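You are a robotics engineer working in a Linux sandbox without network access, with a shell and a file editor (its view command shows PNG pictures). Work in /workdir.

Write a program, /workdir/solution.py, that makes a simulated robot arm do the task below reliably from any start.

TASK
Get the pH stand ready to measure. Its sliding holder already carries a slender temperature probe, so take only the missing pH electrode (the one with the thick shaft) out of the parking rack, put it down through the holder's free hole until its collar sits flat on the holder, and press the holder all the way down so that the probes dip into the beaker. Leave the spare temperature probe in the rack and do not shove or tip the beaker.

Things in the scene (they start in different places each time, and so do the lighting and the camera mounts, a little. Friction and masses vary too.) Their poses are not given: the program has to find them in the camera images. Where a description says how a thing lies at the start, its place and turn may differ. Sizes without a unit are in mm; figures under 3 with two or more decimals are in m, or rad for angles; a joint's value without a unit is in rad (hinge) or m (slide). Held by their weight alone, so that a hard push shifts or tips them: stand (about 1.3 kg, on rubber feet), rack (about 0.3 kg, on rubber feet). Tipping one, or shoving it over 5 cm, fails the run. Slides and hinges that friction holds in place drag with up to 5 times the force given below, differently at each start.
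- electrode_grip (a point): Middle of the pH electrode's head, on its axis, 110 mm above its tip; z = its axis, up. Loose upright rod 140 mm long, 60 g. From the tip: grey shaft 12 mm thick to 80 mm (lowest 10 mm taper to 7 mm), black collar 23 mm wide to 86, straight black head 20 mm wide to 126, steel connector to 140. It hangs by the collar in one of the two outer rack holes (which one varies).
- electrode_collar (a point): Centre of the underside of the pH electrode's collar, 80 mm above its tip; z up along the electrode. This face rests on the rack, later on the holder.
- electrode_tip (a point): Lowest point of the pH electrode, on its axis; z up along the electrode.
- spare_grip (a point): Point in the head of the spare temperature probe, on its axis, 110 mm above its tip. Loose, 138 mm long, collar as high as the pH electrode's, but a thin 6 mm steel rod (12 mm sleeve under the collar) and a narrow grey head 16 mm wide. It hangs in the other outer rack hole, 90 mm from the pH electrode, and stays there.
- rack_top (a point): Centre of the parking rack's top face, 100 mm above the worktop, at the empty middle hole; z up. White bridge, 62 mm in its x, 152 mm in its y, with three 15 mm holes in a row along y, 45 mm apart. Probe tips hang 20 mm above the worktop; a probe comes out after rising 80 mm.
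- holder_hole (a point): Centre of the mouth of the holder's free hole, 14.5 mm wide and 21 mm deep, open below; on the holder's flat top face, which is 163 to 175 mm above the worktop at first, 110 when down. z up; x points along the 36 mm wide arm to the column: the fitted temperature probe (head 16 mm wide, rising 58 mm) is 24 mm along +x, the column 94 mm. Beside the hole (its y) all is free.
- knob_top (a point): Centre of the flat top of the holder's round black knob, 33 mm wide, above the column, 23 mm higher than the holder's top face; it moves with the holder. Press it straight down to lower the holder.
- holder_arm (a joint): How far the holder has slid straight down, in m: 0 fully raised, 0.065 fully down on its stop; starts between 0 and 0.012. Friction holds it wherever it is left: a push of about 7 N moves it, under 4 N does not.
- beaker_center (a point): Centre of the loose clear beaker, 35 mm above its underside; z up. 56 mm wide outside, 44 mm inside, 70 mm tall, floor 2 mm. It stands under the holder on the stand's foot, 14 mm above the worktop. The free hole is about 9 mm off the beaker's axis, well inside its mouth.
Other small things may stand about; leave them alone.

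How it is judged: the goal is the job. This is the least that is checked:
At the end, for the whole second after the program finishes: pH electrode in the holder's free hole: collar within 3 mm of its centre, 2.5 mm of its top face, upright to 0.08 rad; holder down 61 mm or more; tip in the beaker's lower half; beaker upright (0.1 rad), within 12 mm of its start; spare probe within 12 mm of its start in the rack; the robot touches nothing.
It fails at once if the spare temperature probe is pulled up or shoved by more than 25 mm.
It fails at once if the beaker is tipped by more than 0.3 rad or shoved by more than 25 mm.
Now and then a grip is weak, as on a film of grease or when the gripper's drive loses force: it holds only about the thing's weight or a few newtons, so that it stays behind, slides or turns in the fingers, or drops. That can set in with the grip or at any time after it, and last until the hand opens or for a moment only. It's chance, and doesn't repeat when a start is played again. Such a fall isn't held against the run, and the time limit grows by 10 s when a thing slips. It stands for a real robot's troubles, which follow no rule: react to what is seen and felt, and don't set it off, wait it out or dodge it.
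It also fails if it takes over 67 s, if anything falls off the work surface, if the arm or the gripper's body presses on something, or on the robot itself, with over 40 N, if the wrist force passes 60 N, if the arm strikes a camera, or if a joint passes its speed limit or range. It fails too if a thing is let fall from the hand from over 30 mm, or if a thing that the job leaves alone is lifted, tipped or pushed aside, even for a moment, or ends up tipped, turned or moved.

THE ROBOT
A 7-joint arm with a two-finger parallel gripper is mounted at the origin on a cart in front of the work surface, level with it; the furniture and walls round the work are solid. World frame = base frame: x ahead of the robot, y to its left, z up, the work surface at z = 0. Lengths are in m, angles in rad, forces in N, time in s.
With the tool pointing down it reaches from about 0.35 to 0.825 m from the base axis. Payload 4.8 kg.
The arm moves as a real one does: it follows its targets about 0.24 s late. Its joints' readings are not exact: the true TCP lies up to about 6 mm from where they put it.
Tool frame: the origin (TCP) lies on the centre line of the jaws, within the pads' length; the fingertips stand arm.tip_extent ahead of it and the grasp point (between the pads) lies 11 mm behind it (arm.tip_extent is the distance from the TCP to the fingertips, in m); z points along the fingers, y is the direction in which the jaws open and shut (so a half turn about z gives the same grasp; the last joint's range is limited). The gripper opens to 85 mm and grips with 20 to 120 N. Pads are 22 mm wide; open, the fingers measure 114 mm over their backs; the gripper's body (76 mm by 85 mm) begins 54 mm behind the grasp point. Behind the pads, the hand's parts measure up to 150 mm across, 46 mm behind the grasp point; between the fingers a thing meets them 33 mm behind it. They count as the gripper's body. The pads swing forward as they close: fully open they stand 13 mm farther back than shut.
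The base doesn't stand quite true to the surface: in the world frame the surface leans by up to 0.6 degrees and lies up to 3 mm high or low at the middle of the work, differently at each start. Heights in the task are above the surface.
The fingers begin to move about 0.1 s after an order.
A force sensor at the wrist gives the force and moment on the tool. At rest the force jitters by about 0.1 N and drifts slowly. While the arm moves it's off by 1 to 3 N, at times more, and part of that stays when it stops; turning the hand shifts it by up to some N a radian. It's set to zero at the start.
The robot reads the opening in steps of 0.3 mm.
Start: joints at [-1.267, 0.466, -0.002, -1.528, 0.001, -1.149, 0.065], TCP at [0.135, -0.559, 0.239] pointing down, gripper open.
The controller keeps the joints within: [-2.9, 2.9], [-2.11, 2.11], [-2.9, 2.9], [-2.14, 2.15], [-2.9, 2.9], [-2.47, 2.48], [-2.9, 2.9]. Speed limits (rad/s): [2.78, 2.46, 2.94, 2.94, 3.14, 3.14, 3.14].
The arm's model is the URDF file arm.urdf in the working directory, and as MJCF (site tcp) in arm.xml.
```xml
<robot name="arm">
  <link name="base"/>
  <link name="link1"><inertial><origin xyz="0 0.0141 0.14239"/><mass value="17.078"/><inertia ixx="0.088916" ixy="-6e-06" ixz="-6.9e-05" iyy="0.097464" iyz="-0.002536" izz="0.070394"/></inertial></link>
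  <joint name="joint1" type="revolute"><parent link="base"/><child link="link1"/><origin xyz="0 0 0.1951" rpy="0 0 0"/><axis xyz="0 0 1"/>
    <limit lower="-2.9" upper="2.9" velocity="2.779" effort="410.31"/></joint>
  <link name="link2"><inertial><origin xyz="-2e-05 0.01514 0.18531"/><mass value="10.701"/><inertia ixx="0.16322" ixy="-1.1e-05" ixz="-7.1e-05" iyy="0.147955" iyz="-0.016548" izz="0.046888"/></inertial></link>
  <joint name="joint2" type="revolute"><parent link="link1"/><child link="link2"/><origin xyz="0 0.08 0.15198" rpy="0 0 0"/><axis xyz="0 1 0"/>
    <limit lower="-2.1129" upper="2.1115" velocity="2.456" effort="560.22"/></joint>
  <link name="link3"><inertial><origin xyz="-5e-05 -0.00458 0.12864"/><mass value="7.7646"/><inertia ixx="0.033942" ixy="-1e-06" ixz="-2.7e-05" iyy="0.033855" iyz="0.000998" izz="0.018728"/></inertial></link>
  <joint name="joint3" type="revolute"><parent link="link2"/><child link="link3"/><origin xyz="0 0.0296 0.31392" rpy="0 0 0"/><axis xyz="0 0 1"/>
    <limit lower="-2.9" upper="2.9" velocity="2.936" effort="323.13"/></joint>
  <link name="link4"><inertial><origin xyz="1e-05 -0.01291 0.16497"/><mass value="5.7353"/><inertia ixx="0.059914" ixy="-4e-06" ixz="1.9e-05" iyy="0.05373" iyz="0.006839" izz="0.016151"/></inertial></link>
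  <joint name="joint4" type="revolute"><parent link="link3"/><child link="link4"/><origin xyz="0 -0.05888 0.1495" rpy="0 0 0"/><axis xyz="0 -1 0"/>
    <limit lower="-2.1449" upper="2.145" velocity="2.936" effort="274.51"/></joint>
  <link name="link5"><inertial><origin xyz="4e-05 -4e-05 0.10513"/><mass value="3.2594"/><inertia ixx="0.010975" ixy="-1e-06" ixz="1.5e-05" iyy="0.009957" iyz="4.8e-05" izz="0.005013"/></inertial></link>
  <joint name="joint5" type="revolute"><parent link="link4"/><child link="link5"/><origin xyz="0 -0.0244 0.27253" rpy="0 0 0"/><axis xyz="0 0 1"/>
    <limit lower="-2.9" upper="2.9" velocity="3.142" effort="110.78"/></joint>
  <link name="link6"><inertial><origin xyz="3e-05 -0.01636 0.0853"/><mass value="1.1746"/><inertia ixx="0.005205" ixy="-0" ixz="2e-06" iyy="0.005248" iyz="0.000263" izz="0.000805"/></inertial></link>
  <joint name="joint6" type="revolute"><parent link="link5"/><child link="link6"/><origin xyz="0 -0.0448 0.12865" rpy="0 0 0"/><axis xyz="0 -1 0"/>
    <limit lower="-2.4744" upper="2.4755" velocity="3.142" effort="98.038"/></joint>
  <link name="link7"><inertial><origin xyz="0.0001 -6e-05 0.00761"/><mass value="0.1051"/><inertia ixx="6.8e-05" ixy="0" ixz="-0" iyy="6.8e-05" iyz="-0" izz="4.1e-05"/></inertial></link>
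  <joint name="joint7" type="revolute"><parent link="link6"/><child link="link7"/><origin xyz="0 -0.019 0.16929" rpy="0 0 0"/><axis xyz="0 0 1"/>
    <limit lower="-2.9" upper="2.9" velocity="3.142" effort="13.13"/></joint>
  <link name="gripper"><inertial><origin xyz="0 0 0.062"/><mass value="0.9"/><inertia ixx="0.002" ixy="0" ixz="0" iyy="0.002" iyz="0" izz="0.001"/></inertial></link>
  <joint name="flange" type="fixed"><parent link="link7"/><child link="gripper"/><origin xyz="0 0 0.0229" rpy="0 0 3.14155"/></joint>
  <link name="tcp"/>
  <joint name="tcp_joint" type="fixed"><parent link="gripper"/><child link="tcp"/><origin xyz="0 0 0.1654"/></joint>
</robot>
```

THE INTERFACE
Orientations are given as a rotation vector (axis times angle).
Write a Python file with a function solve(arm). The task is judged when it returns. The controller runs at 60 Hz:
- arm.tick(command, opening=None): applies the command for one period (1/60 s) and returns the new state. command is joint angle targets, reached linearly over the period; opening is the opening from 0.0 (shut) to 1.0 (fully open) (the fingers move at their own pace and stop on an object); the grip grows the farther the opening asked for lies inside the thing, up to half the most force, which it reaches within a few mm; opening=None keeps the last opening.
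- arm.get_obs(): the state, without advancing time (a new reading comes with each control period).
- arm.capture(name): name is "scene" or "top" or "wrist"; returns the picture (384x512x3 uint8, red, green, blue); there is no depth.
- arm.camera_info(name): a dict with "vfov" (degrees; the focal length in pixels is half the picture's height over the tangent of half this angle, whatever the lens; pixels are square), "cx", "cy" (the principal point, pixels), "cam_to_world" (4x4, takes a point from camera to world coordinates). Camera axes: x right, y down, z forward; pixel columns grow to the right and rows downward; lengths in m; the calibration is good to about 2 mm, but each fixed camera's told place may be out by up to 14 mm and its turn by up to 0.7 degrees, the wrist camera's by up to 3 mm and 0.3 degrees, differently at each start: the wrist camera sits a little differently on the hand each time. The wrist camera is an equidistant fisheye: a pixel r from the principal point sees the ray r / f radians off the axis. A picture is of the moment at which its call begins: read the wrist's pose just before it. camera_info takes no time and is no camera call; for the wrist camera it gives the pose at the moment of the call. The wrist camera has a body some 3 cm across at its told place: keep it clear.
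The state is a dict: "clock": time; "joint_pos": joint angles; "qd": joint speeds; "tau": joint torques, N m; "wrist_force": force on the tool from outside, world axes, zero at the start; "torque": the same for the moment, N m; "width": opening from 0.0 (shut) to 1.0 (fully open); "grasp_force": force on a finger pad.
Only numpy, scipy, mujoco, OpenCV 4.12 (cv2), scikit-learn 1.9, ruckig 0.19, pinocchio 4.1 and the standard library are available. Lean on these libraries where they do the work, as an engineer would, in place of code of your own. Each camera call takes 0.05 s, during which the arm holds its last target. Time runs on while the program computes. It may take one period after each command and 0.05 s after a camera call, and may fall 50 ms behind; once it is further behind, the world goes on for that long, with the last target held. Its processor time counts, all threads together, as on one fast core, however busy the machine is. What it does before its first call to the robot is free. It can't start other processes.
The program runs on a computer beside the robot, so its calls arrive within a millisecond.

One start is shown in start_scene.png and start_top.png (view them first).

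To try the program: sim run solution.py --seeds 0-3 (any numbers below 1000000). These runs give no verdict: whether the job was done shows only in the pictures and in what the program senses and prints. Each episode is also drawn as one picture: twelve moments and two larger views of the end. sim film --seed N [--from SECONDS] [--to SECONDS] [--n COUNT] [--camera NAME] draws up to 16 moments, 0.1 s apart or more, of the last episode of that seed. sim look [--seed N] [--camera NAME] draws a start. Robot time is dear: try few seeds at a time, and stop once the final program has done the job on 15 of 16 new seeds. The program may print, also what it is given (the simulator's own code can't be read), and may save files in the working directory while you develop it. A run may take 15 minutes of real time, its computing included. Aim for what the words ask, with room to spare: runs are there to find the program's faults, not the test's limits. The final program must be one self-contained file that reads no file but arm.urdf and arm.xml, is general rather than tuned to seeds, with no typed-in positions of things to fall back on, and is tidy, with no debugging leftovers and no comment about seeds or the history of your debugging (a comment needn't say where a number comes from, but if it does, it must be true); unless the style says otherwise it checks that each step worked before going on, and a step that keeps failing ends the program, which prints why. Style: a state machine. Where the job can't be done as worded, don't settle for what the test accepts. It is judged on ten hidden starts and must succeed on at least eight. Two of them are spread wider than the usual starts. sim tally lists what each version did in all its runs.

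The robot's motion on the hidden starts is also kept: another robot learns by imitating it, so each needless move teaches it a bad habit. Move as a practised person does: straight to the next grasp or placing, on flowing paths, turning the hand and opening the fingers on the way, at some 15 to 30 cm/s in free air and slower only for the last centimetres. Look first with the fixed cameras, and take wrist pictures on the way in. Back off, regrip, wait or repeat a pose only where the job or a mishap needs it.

View /workdir/start_scene.png

View /workdir/start_top.png

```bash
cd /workdir; ls -la; cat arm.xml; sim --help; sim run --help; sim look --help; sim film --help; nproc
```

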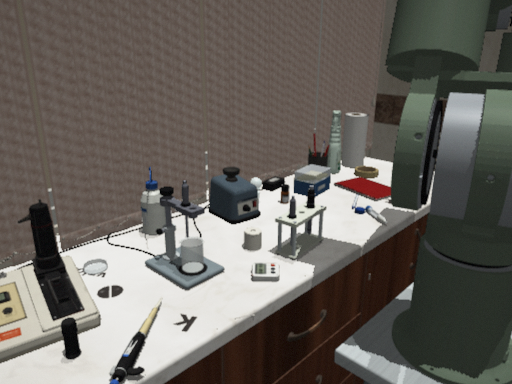

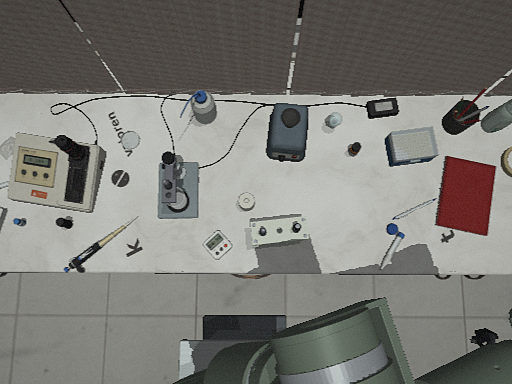

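```text
total 644
drwxr-xr-x  3 agent agent   4096 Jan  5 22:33 .
drwxr-xr-x 23 root  root    4096 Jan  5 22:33 ..
-rw-r--r--  1 agent agent   3493 Jan  1  1970 arm.urdf
-rw-r--r--  1 agent agent   2423 Jan  1  1970 arm.xml
drwxr-xr-x  2 agent agent   4096 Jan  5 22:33 pics
-rw-r--r--  1 agent agent 297137 Jan  1  1970 start_scene.png
-rw-r--r--  1 agent agent 339831 Jan  1  1970 start_top.png
<mujoco model="arm">
  <compiler angle="radian" eulerseq="XYZ"/>
  <worldbody>
    <body name="link1" pos="0 0 0.1951" euler="0 0 0">
      <joint name="joint1" axis="0 0 1" range="-2.9 2.9" armature="19.9"/>
      <inertial pos="0 0.0141 0.14239" mass="17.078" fullinertia="0.088916 0.097464 0.070394 -6e-06 -6.9e-05 -0.002536"/>
      <body name="link2" pos="0 0.08 0.15198" euler="0 0 0">
        <joint name="joint2" axis="0 1 0" range="-2.1129 2.1115" armature="61"/>
        <inertial pos="-2e-05 0.01514 0.18531" mass="10.701" fullinertia="0.16322 0.147955 0.046888 -1.1e-05 -7.1e-05 -0.016548"/>
        <body name="link3" pos="0 0.0296 0.31392" euler="0 0 0">
          <joint name="joint3" axis="0 0 1" range="-2.9 2.9" armature="11.5"/>
          <inertial pos="-5e-05 -0.00458 0.12864" mass="7.7646" fullinertia="0.033942 0.033855 0.018728 -1e-06 -2.7e-05 0.000998"/>
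          <body name="link4" pos="0 -0.05888 0.1495" euler="0 0 0">
            <joint name="joint4" axis="0 -1 0" range="-2.1449 2.145" armature="11.1"/>
            <inertial pos="1e-05 -0.01291 0.16497" mass="5.7353" fullinertia="0.059914 0.05373 0.016151 -4e-06 1.9e-05 0.006839"/>
            <body name="link5" pos="0 -0.0244 0.27253" euler="0 0 0">
              <joint name="joint5" axis="0 0 1" range="-2.9 2.9" armature="1.57"/>
              <inertial pos="4e-05 -4e-05 0.10513" mass="3.2594" fullinertia="0.010975 0.009957 0.005013 -1e-06 1.5e-05 4.8e-05"/>
              <body name="link6" pos="0 -0.0448 0.12865" euler="0 0 0">
                <joint name="joint6" axis="0 -1 0" range="-2.4744 2.4755" armature="0.68"/>
                <inertial pos="3e-05 -0.01636 0.0853" mass="1.1746" fullinertia="0.005205 0.005248 0.000805 -0 2e-06 0.000263"/>
                <body name="link7" pos="0 -0.019 0.16929" euler="0 0 0">
                  <joint name="joint7" axis="0 0 1" range="-2.9 2.9" armature="0.0923"/>
                  <inertial pos="0.0001 -6e-05 0.00761" mass="0.1051" fullinertia="6.8e-05 6.8e-05 4.1e-05 0 -0 -0"/>
                  <body name="gripper" pos="0 0 0.0229" euler="0 0 3.14155">
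                    <inertial pos="0 0 0.062" mass="0.9" diaginertia="0.002 0.002 0.001"/>
                    <site name="tcp" pos="0 0 0.1654"/>
                  </body>
                </body>
              </body>
            </body>
          </body>
        </body>
      </body>
    </body>
  </worldbody>
</mujoco>usage: sim [-h] {run,look,film,tally} ...

positional arguments:
  {run,look,film,tally}

options:
  -h, --help            show this help message and exit
usage: sim run [-h] [--seeds SEEDS] [--film] program

positional arguments:
  program

options:
  -h, --help     show this help message and exit
  --seeds SEEDS
  --film
usage: sim look [-h] [--seed SEED] [--camera CAMERA]

options:
  -h, --help       show this help message and exit
  --seed SEED
  --camera CAMERA
usage: sim film [-h] [--seed SEED] [--from START] [--to STOP] [--n N]
                [--camera CAMERA]

options:
  -h, --help       show this help message and exit
  --seed SEED
  --from START
  --to STOP
  --n N
  --camera CAMERA
4
```

```bash
cd /workdir; for s in 0 1 2; do sim look --seed $s; done; sim look --seed 1 --camera wrist; sim look --seed 1 --camera top; ls -la pics; sim tally; python -c "import cv2,sys;print(sys.version)"; pip list 2>/dev/null
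```

```text
picture: /workdir/pics/look_1.png
picture: /workdir/pics/look_2.png
picture: /workdir/pics/look_3.png
picture: /workdir/pics/look_4.png
picture: /workdir/pics/look_5.png
total 1452
drwxr-xr-x 2 agent agent   4096 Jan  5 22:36 .
drwxr-xr-x 3 agent agent   4096 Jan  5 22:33 ..
-rw-r--r-- 1 agent agent 290117 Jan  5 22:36 look_1.png
-rw-r--r-- 1 agent agent 297172 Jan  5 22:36 look_2.png
-rw-r--r-- 1 agent agent 300199 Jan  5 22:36 look_3.png
-rw-r--r-- 1 agent agent 240974 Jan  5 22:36 look_4.png
-rw-r--r-- 1 agent agent 340571 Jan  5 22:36 look_5.png
no runs yet
3.13.15 (main, Aug  5 2026, 12:25:43) [GCC 15.3.0]
```

```bash
cd /workdir; python -c "
import cv2,numpy as np
I=[cv2.imread(f'pics/look_{i}.png') for i in range(1,6)]
print([i.shape for i in I])
I.append(I[0]*0)
cv2.imwrite('m.png',np.vstack([np.hstack(I[:3]),np.hstack(I[3:])]))"
```

View /workdir/m.png

```text
[(384, 512, 3), (384, 512, 3), (384, 512, 3), (384, 512, 3), (384, 512, 3)]
```

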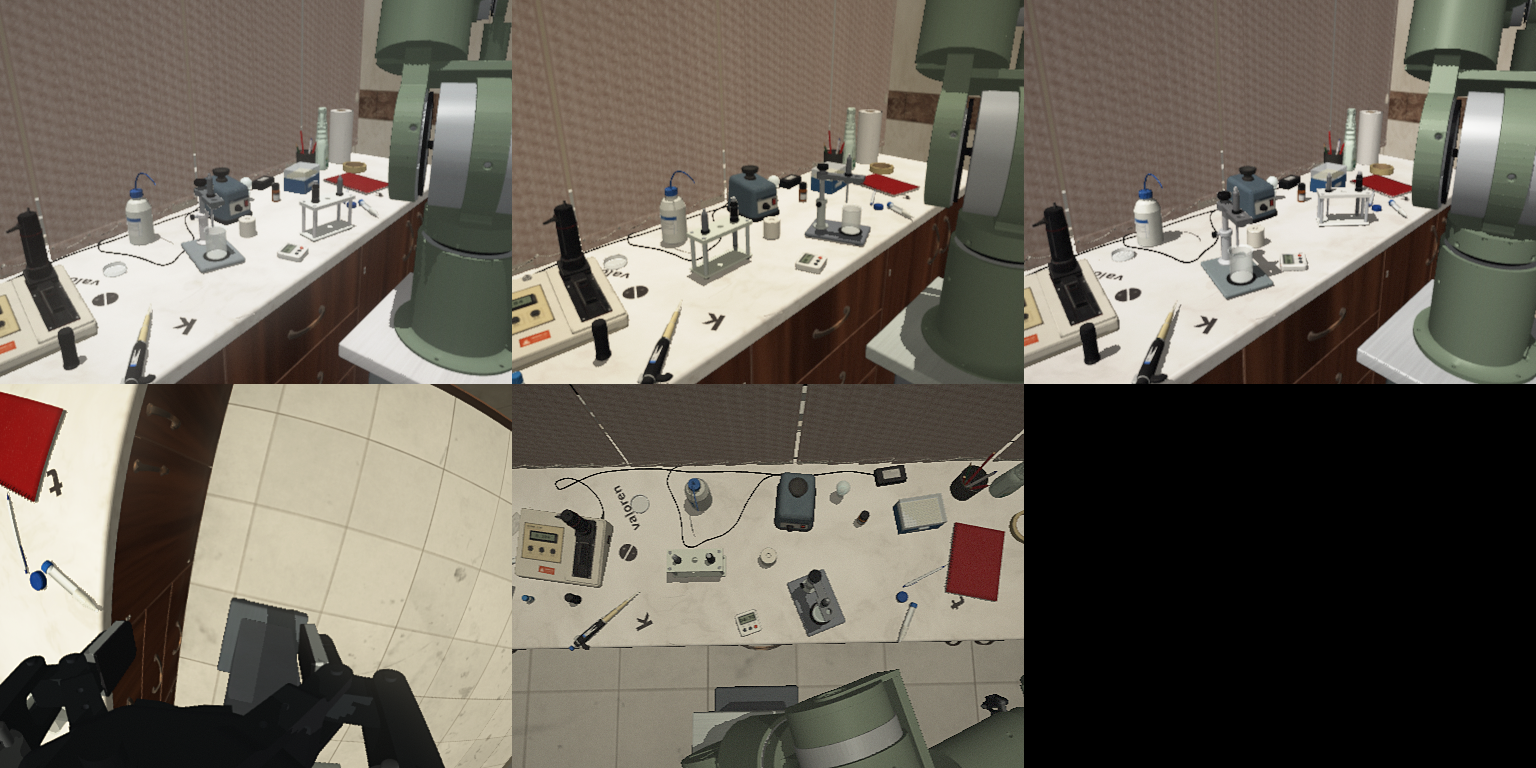

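```bash
cd /workdir; mkdir -p dev data; cat > dev/grab.py <<'E'
import numpy as np, pickle, time, os
def solve(arm):
    np.set_printoptions(precision=4,suppress=True)
    d={'obs':arm.get_obs()}
    for n in ['top','scene','wrist']:
        d[n]=(arm.camera_info(n),arm.capture(n))
        print(n,d[n][0])
    print(d['obs'],arm.tip_extent,[a for a in dir(arm) if not a.startswith('_')])
    f='data/s_%d.pkl'%(time.time()*1000%1e9); print(f)
    pickle.dump(d,open(f,'wb'))
E
time sim run dev/grab.py --seeds 0-3; ls data pics
```

```text
seed 0: ran (1.45 s)
  peaks (forces smoothed over 0.04 s; joint_speed as a share of its limit): {'wrist_N': 0.05, 'joint_speed': 0.0}
  printed:
    top {'vfov': 41.96377312711063, 'cx': 260.0388161618773, 'cy': 182.45238371958123, 'cam_to_world': array([[-0.0031, -0.9813,  0.1927,  0.309 ],
           [-1.    ,  0.0038,  0.0031, -0.0497],
           [-0.0038, -0.1927, -0.9813,  1.4411],
           [ 0.    ,  0.    ,  0.    ,  1.    ]])}
    scene {'vfov': 48.968608852773066, 'cx': 259.15413815906066, 'cy': 189.9905226870681, 'cam_to_world': array([[-0.76  , -0.201 ,  0.6181, -0.1618],
           [-0.6493,  0.2776, -0.7081,  0.7006],
           [-0.0293, -0.9394, -0.3415,  0.5187],
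           [ 0.    ,  0.    ,  0.    ,  1.    ]])}
    wrist {'vfov': 65.70646984690485, 'cx': 262.6543755091642, 'cy': 189.06283521216346, 'cam_to_world': array([[-0.9716, -0.2277, -0.0644,  0.1299],
           [-0.2366,  0.9332,  0.2703, -0.6314],
           [-0.0014,  0.2779, -0.9606,  0.3724],
           [ 0.    ,  0.    ,  0.    ,  1.    ]])}
    {'clock': 0.0, 'joint_pos': array([-1.2666,  0.4662, -0.0015, -1.5282,  0.0009, -1.1487,  0.0646]), 'qd': array([-0.0023, -0.0009, -0.002 ,  0.0005,  0.0019,  0.0031, -0.    ]), 'tau': array([ -0.2724, -73.4188,  -4.5303,  38.3131,  -1.2227,   0.0488,
             0.0548]), 'wrist_force': array([0., 0., 0.]), 'torque': array([-0.0034, -0.0022, -0.0052]), 'grasp_force': 0.0, 'width': 0.9991100702576111} 0.008 ['PlanningError', 'camera_info', 'capture', 'get_obs', 'tick', 'tip_extent']
    data/s_188591134.pkl
seed 1: ran (1.45 s)
  peaks (forces smoothed over 0.04 s; joint_speed as a share of its limit): {'wrist_N': 0.03, 'joint_speed': 0.0}
  printed:
    top {'vfov': 41.96377312711063, 'cx': 260.0388161618773, 'cy': 182.45238371958123, 'cam_to_world': array([[-0.0188, -0.9867,  0.1613,  0.3105],
           [-0.9998,  0.0187, -0.002 , -0.0486],
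           [-0.0011, -0.1613, -0.9869,  1.4294],
           [ 0.    ,  0.    ,  0.    ,  1.    ]])}
    scene {'vfov': 48.968608852773066, 'cx': 259.15413815906066, 'cy': 189.9905226870681, 'cam_to_world': array([[-0.7338, -0.2315,  0.6387, -0.138 ],
           [-0.6794,  0.2521, -0.6891,  0.7245],
           [-0.0015, -0.9396, -0.3423,  0.5118],
           [ 0.    ,  0.    ,  0.    ,  1.    ]])}
    wrist {'vfov': 65.70646984690485, 'cx': 262.6543755091642, 'cy': 189.06283521216346, 'cam_to_world': array([[-0.9716, -0.2277, -0.0644,  0.1299],
           [-0.2366,  0.9332,  0.2703, -0.6314],
           [-0.0014,  0.2779, -0.9606,  0.3724],
           [ 0.    ,  0.    ,  0.    ,  1.    ]])}
    {'clock': 0.0, 'joint_pos': array([-1.2666,  0.4662, -0.0015, -1.5282,  0.0009, -1.1487,  0.0646]), 'qd': array([-0.0019, -0.0001,  0.0024,  0.0019,  0.0013,  0.0017,  0.001 ]), 'tau': array([  0.5185, -96.5385,  -4.2332,  38.3107,  -1.1387,   0.057 ,
             0.054 ]), 'wrist_force': array([0., 0., 0.]), 'torque': array([ 0.0051, -0.0117,  0.0034]), 'grasp_force': 0.0, 'width': 0.9991100702576111} 0.008 ['PlanningError', 'camera_info', 'capture', 'get_obs', 'tick', 'tip_extent']
    data/s_188590943.pkl
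seed 2: ran (1.45 s)
  peaks (forces smoothed over 0.04 s; joint_speed as a share of its limit): {'wrist_N': 0.03, 'joint_speed': 0.0}
  printed:
    top {'vfov': 41.96377312711063, 'cx': 260.0388161618773, 'cy': 182.45238371958123, 'cam_to_world': array([[-0.0302, -0.9806,  0.1937,  0.2894],
           [-0.9994,  0.033 ,  0.0113, -0.0709],
           [-0.0175, -0.1933, -0.981 ,  1.4642],
           [ 0.    ,  0.    ,  0.    ,  1.    ]])}
    scene {'vfov': 48.968608852773066, 'cx': 259.15413815906066, 'cy': 189.9905226870681, 'cam_to_world': array([[-0.7419, -0.2281,  0.6305, -0.17  ],
           [-0.6704,  0.2634, -0.6936,  0.7061],
           [-0.0078, -0.9373, -0.3483,  0.5158],
           [ 0.    ,  0.    ,  0.    ,  1.    ]])}
    wrist {'vfov': 65.70646984690485, 'cx': 262.6543755091642, 'cy': 189.06283521216346, 'cam_to_world': array([[-0.9716, -0.2277, -0.0644,  0.1299],
           [-0.2366,  0.9332,  0.2703, -0.6314],
           [-0.0014,  0.2779, -0.9606,  0.3724],
           [ 0.    ,  0.    ,  0.    ,  1.    ]])}
    {'clock': 0.0, 'joint_pos': array([-1.2666,  0.4662, -0.0015, -1.5282,  0.0009, -1.1487,  0.0646]), 'qd': array([ 0.0014,  0.0008,  0.0014, -0.0017,  0.0011,  0.0006,  0.0002]), 'tau': array([ -0.4581, -73.3563,  -4.6554,  38.3281,  -1.2135,   0.0553,
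            -0.0095]), 'wrist_force': array([0., 0., 0.]), 'torque': array([ 0.0013,  0.0067, -0.0036]), 'grasp_force': 0.0, 'width': 0.9991100702576111} 0.008 ['PlanningError', 'camera_info', 'capture', 'get_obs', 'tick', 'tip_extent']
    data/s_188591392.pkl
seed 3: ran (1.45 s)
  peaks (forces smoothed over 0.04 s; joint_speed as a share of its limit): {'wrist_N': 0.04, 'joint_speed': 0.0}
  printed:
    top {'vfov': 41.96377312711063, 'cx': 260.0388161618773, 'cy': 182.45238371958123, 'cam_to_world': array([[-0.012 , -0.9825,  0.186 ,  0.2918],
           [-0.9999,  0.0124,  0.0012, -0.0649],
           [-0.0035, -0.1859, -0.9826,  1.4537],
           [ 0.    ,  0.    ,  0.    ,  1.    ]])}
    scene {'vfov': 48.968608852773066, 'cx': 259.15413815906066, 'cy': 189.9905226870681, 'cam_to_world': array([[-0.7311, -0.2305,  0.6421, -0.162 ],
           [-0.6821,  0.2283, -0.6947,  0.7216],
           [ 0.0135, -0.9459, -0.3242,  0.5101],
           [ 0.    ,  0.    ,  0.    ,  1.    ]])}
    wrist {'vfov': 65.70646984690485, 'cx': 262.6543755091642, 'cy': 189.06283521216346, 'cam_to_world': array([[-0.9716, -0.2277, -0.0644,  0.1299],
           [-0.2366,  0.9332,  0.2703, -0.6314],
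           [-0.0014,  0.2779, -0.9606,  0.3724],
           [ 0.    ,  0.    ,  0.    ,  1.    ]])}
    {'clock': 0.0, 'joint_pos': array([-1.2666,  0.4662, -0.0015, -1.5282,  0.0009, -1.1487,  0.0646]), 'qd': array([ 0.0001,  0.0013, -0.0004, -0.0013, -0.0001, -0.0009,  0.    ]), 'tau': array([ -0.7418, -96.7864,  -4.8901,  27.3212,  -1.2318,   0.0688,
             0.0663]), 'wrist_force': array([0., 0., 0.]), 'torque': array([-0.0034, -0.0047, -0.0072]), 'grasp_force': 0.0, 'width': 0.9991100702576111} 0.008 ['PlanningError', 'camera_info', 'capture', 'get_obs', 'tick', 'tip_extent']
    data/s_188592013.pkl
4 run
data:
s_188590943.pkl
s_188591134.pkl
s_188591392.pkl
s_188592013.pkl

pics:
look_1.png
look_2.png
look_3.png
look_4.png
look_5.png

real	0m5.242s
user	0m0.021s
sys	0m0.004s
```

```bash
cd /workdir; cat > dev/a.py <<'E'
import pickle,glob,cv2,numpy as np,mujoco
np.set_printoptions(precision=4,suppress=True)
D=[pickle.load(open(f,'rb')) for f in sorted(glob.glob('data/s_*.pkl'))]
T=[cv2.resize(d['top'][1][100:290,110:370,::-1],None,fx=3.4,fy=3.4,interpolation=cv2.INTER_CUBIC) for d in D]
cv2.imwrite('m.png',np.vstack([np.hstack(T[:2]),np.hstack(T[2:4])]))
T=[cv2.resize(d['scene'][1][130:320,130:390,::-1],None,fx=3.4,fy=3.4,interpolation=cv2.INTER_CUBIC) for d in D]
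cv2.imwrite('m2.png',np.vstack([np.hstack(T[:2]),np.hstack(T[2:4])]))
m=mujoco.MjModel.from_xml_path('arm.xml');dd=mujoco.MjData(m)
dd.qpos[:]=D[0]['obs']['joint_pos'];mujoco.mj_forward(m,dd)
X=np.eye(4);X[:3,:3]=dd.site_xmat[0].reshape(3,3);X[:3,3]=dd.site_xpos[0]
print(X);print(np.linalg.inv(X)@D[0]['wrist'][0]['cam_to_world'])
E
python dev/a.py
```

View /workdir/m.png

View /workdir/m2.png

```text
[[ 0.2357 -0.9718 -0.0004  0.1354]
 [-0.9718 -0.2357  0.0015 -0.5583]
 [-0.0015  0.     -1.      0.2386]
 [ 0.      0.      0.      1.    ]]
[[ 0.001  -0.961  -0.2764  0.0695]
 [ 1.      0.0013 -0.0011  0.0225]
 [ 0.0014 -0.2764  0.961  -0.1339]
 [ 0.      0.      0.      1.    ]]
```

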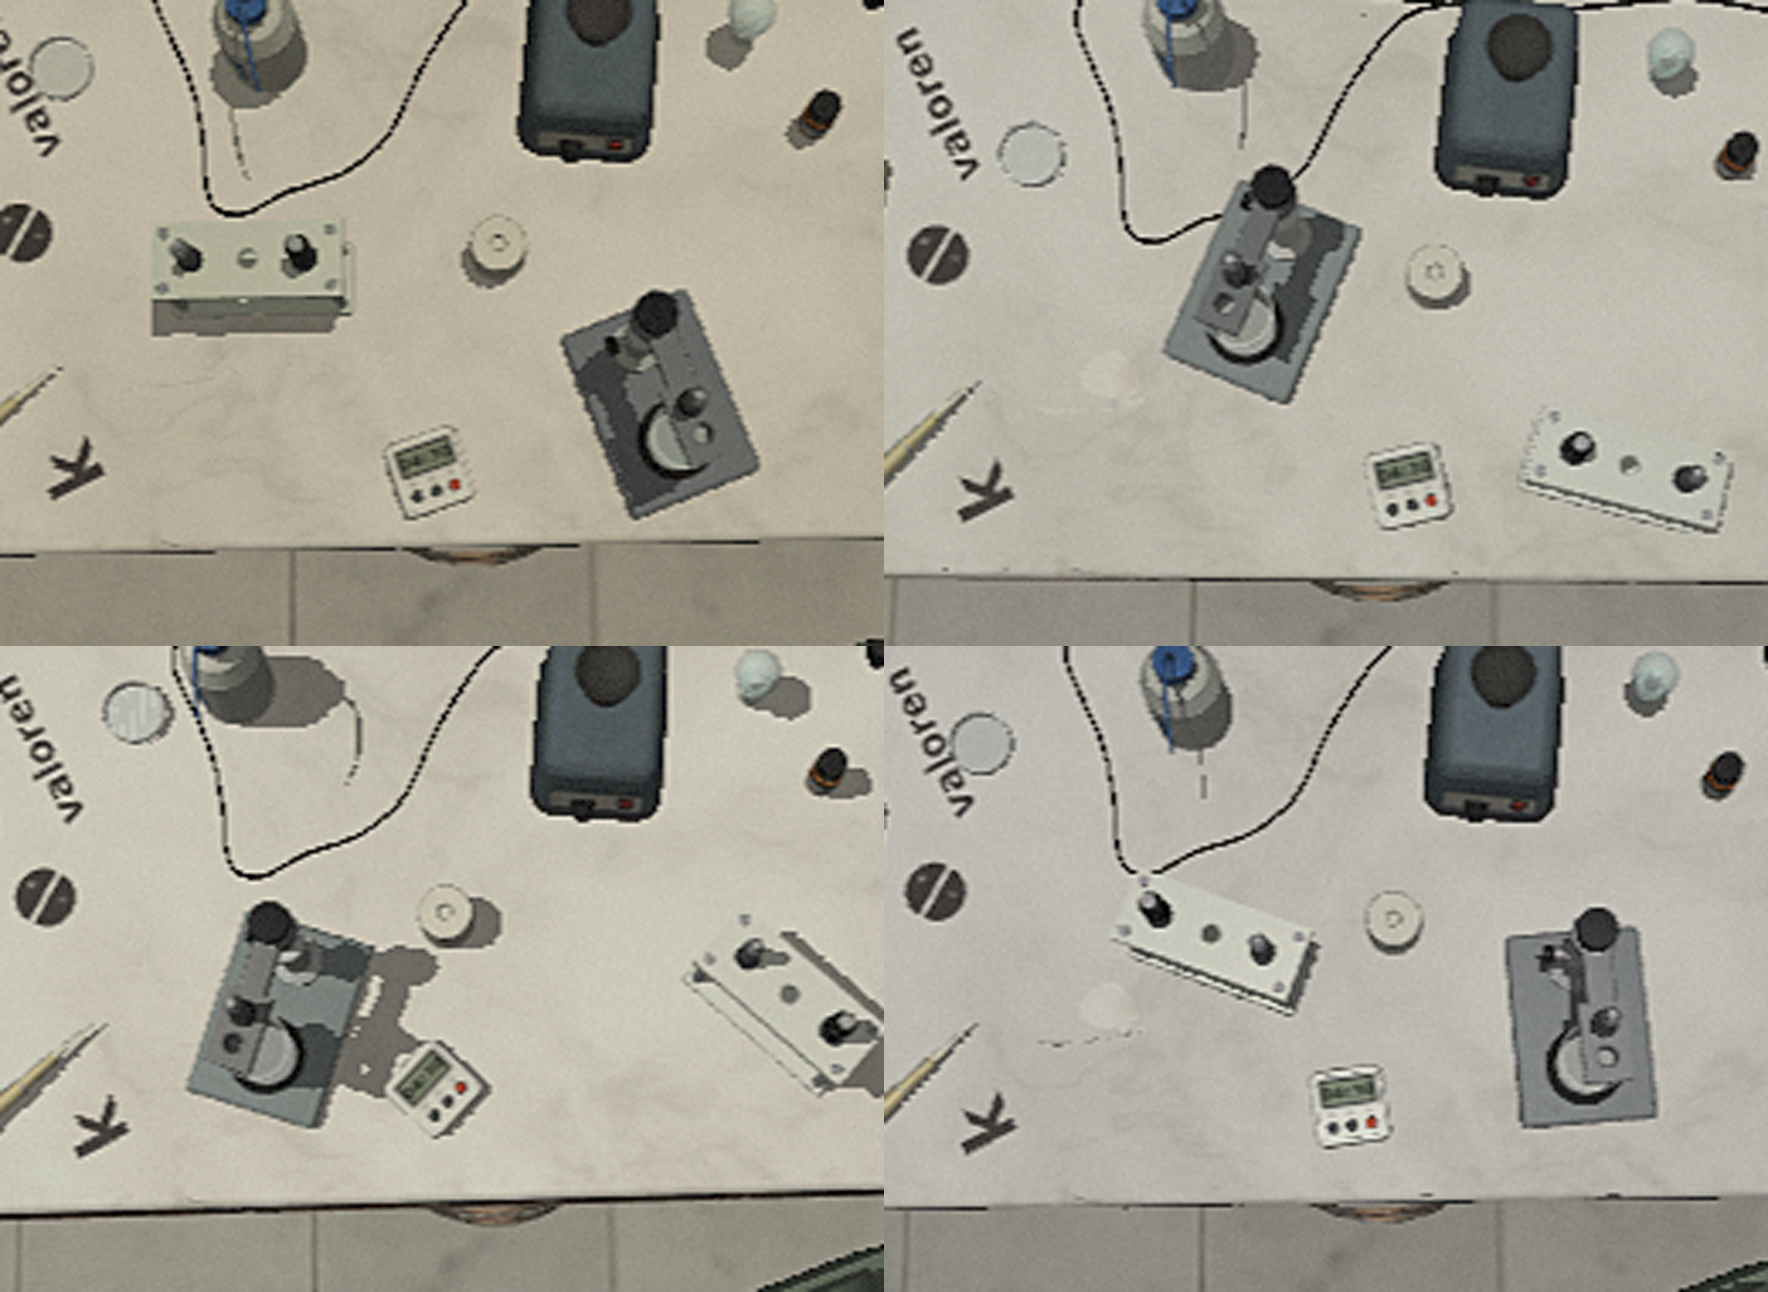

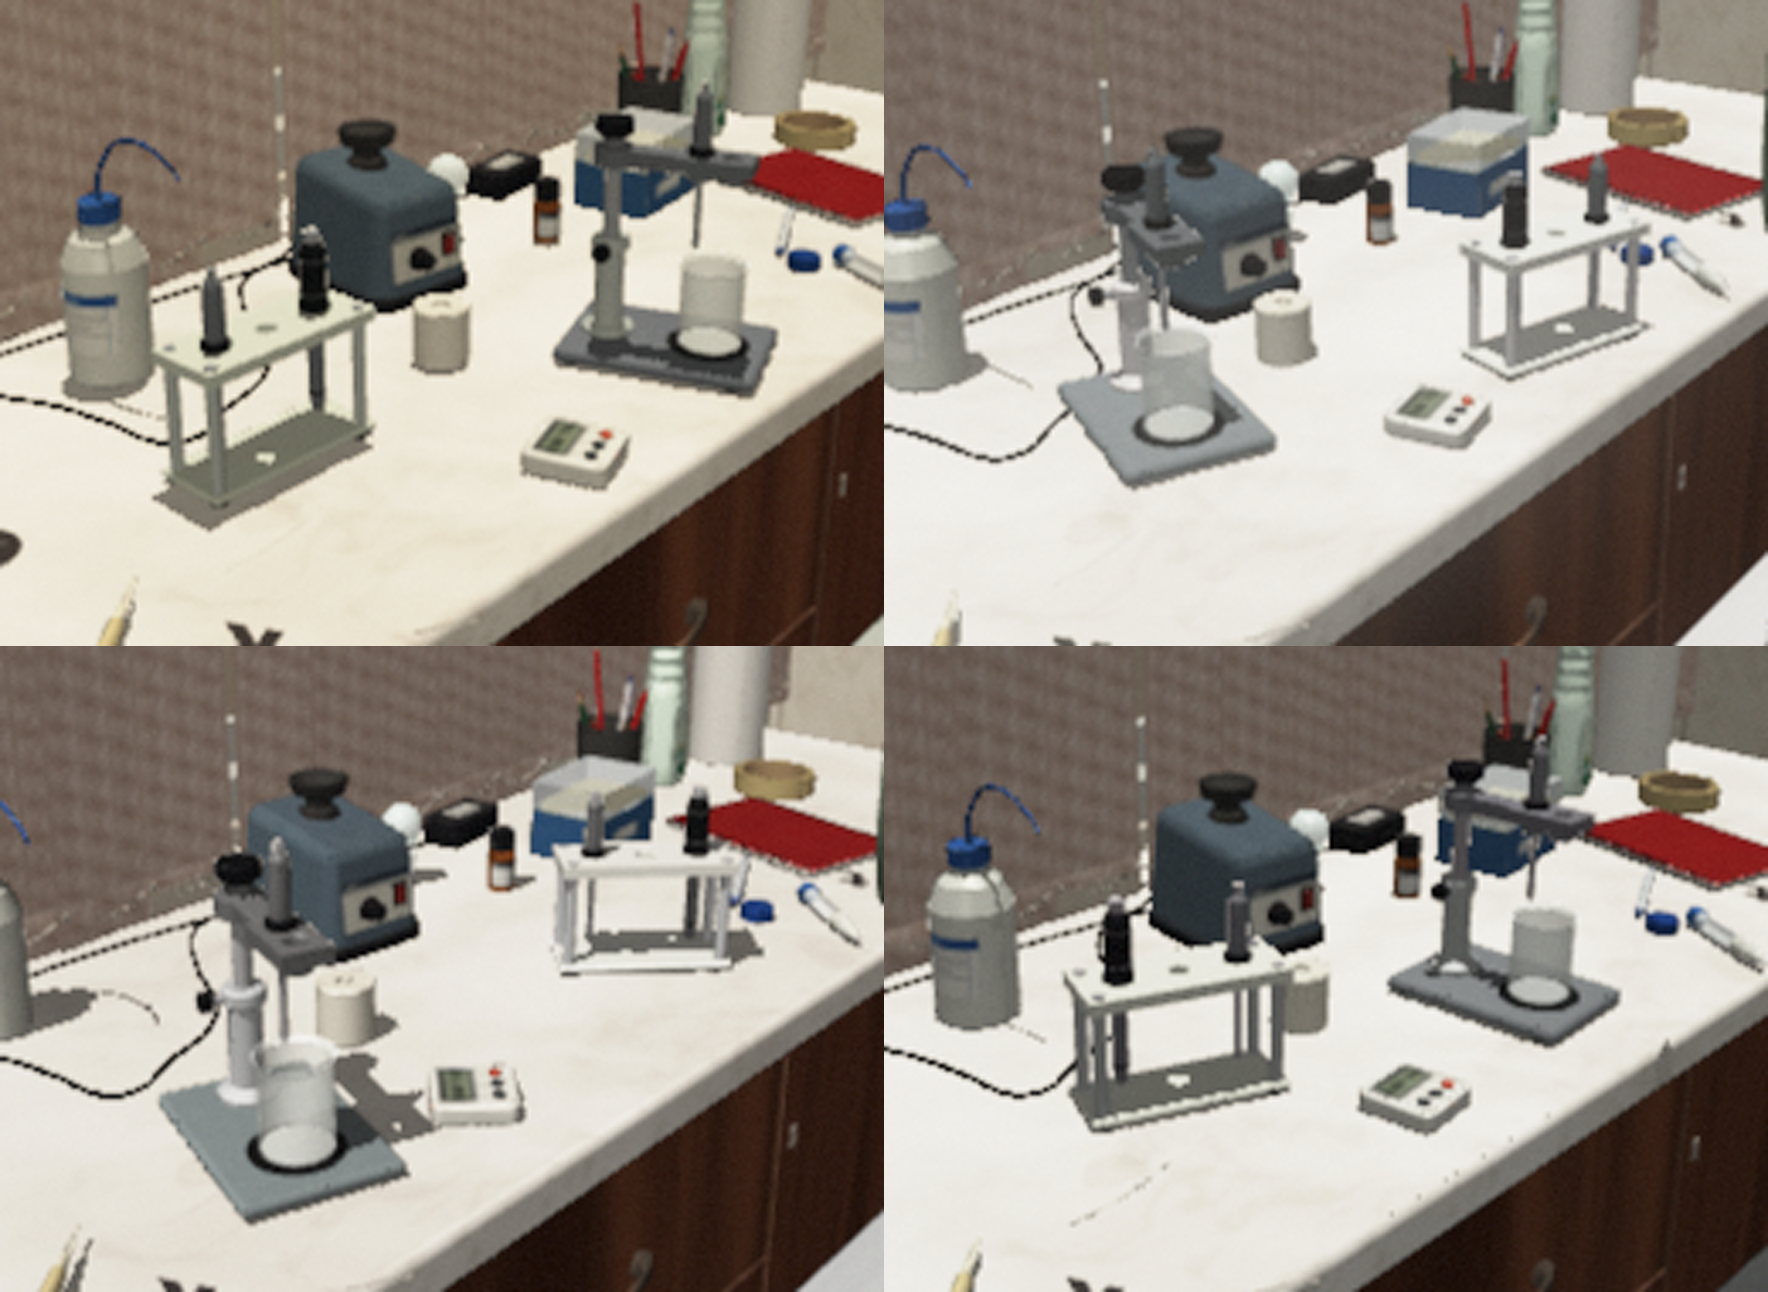

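```bash
cd /workdir; mkdir -p tops; time (for s in $(seq 10 57); do f=$(sim look --seed $s --camera top | awk '{print $2}'); mv $f tops/$s.png; done); python -c "
import cv2,numpy as np
I=[cv2.imread(f'tops/{i}.png')[80:300,100:400] for i in range(10,58)]
cv2.imwrite('m.png',np.vstack([np.hstack(I[i*6:i*6+6]) for i in range(8)]))"
```

View /workdir/m.png

```text

real	2m18.289s
user	0m1.458s
sys	0m0.444s
```

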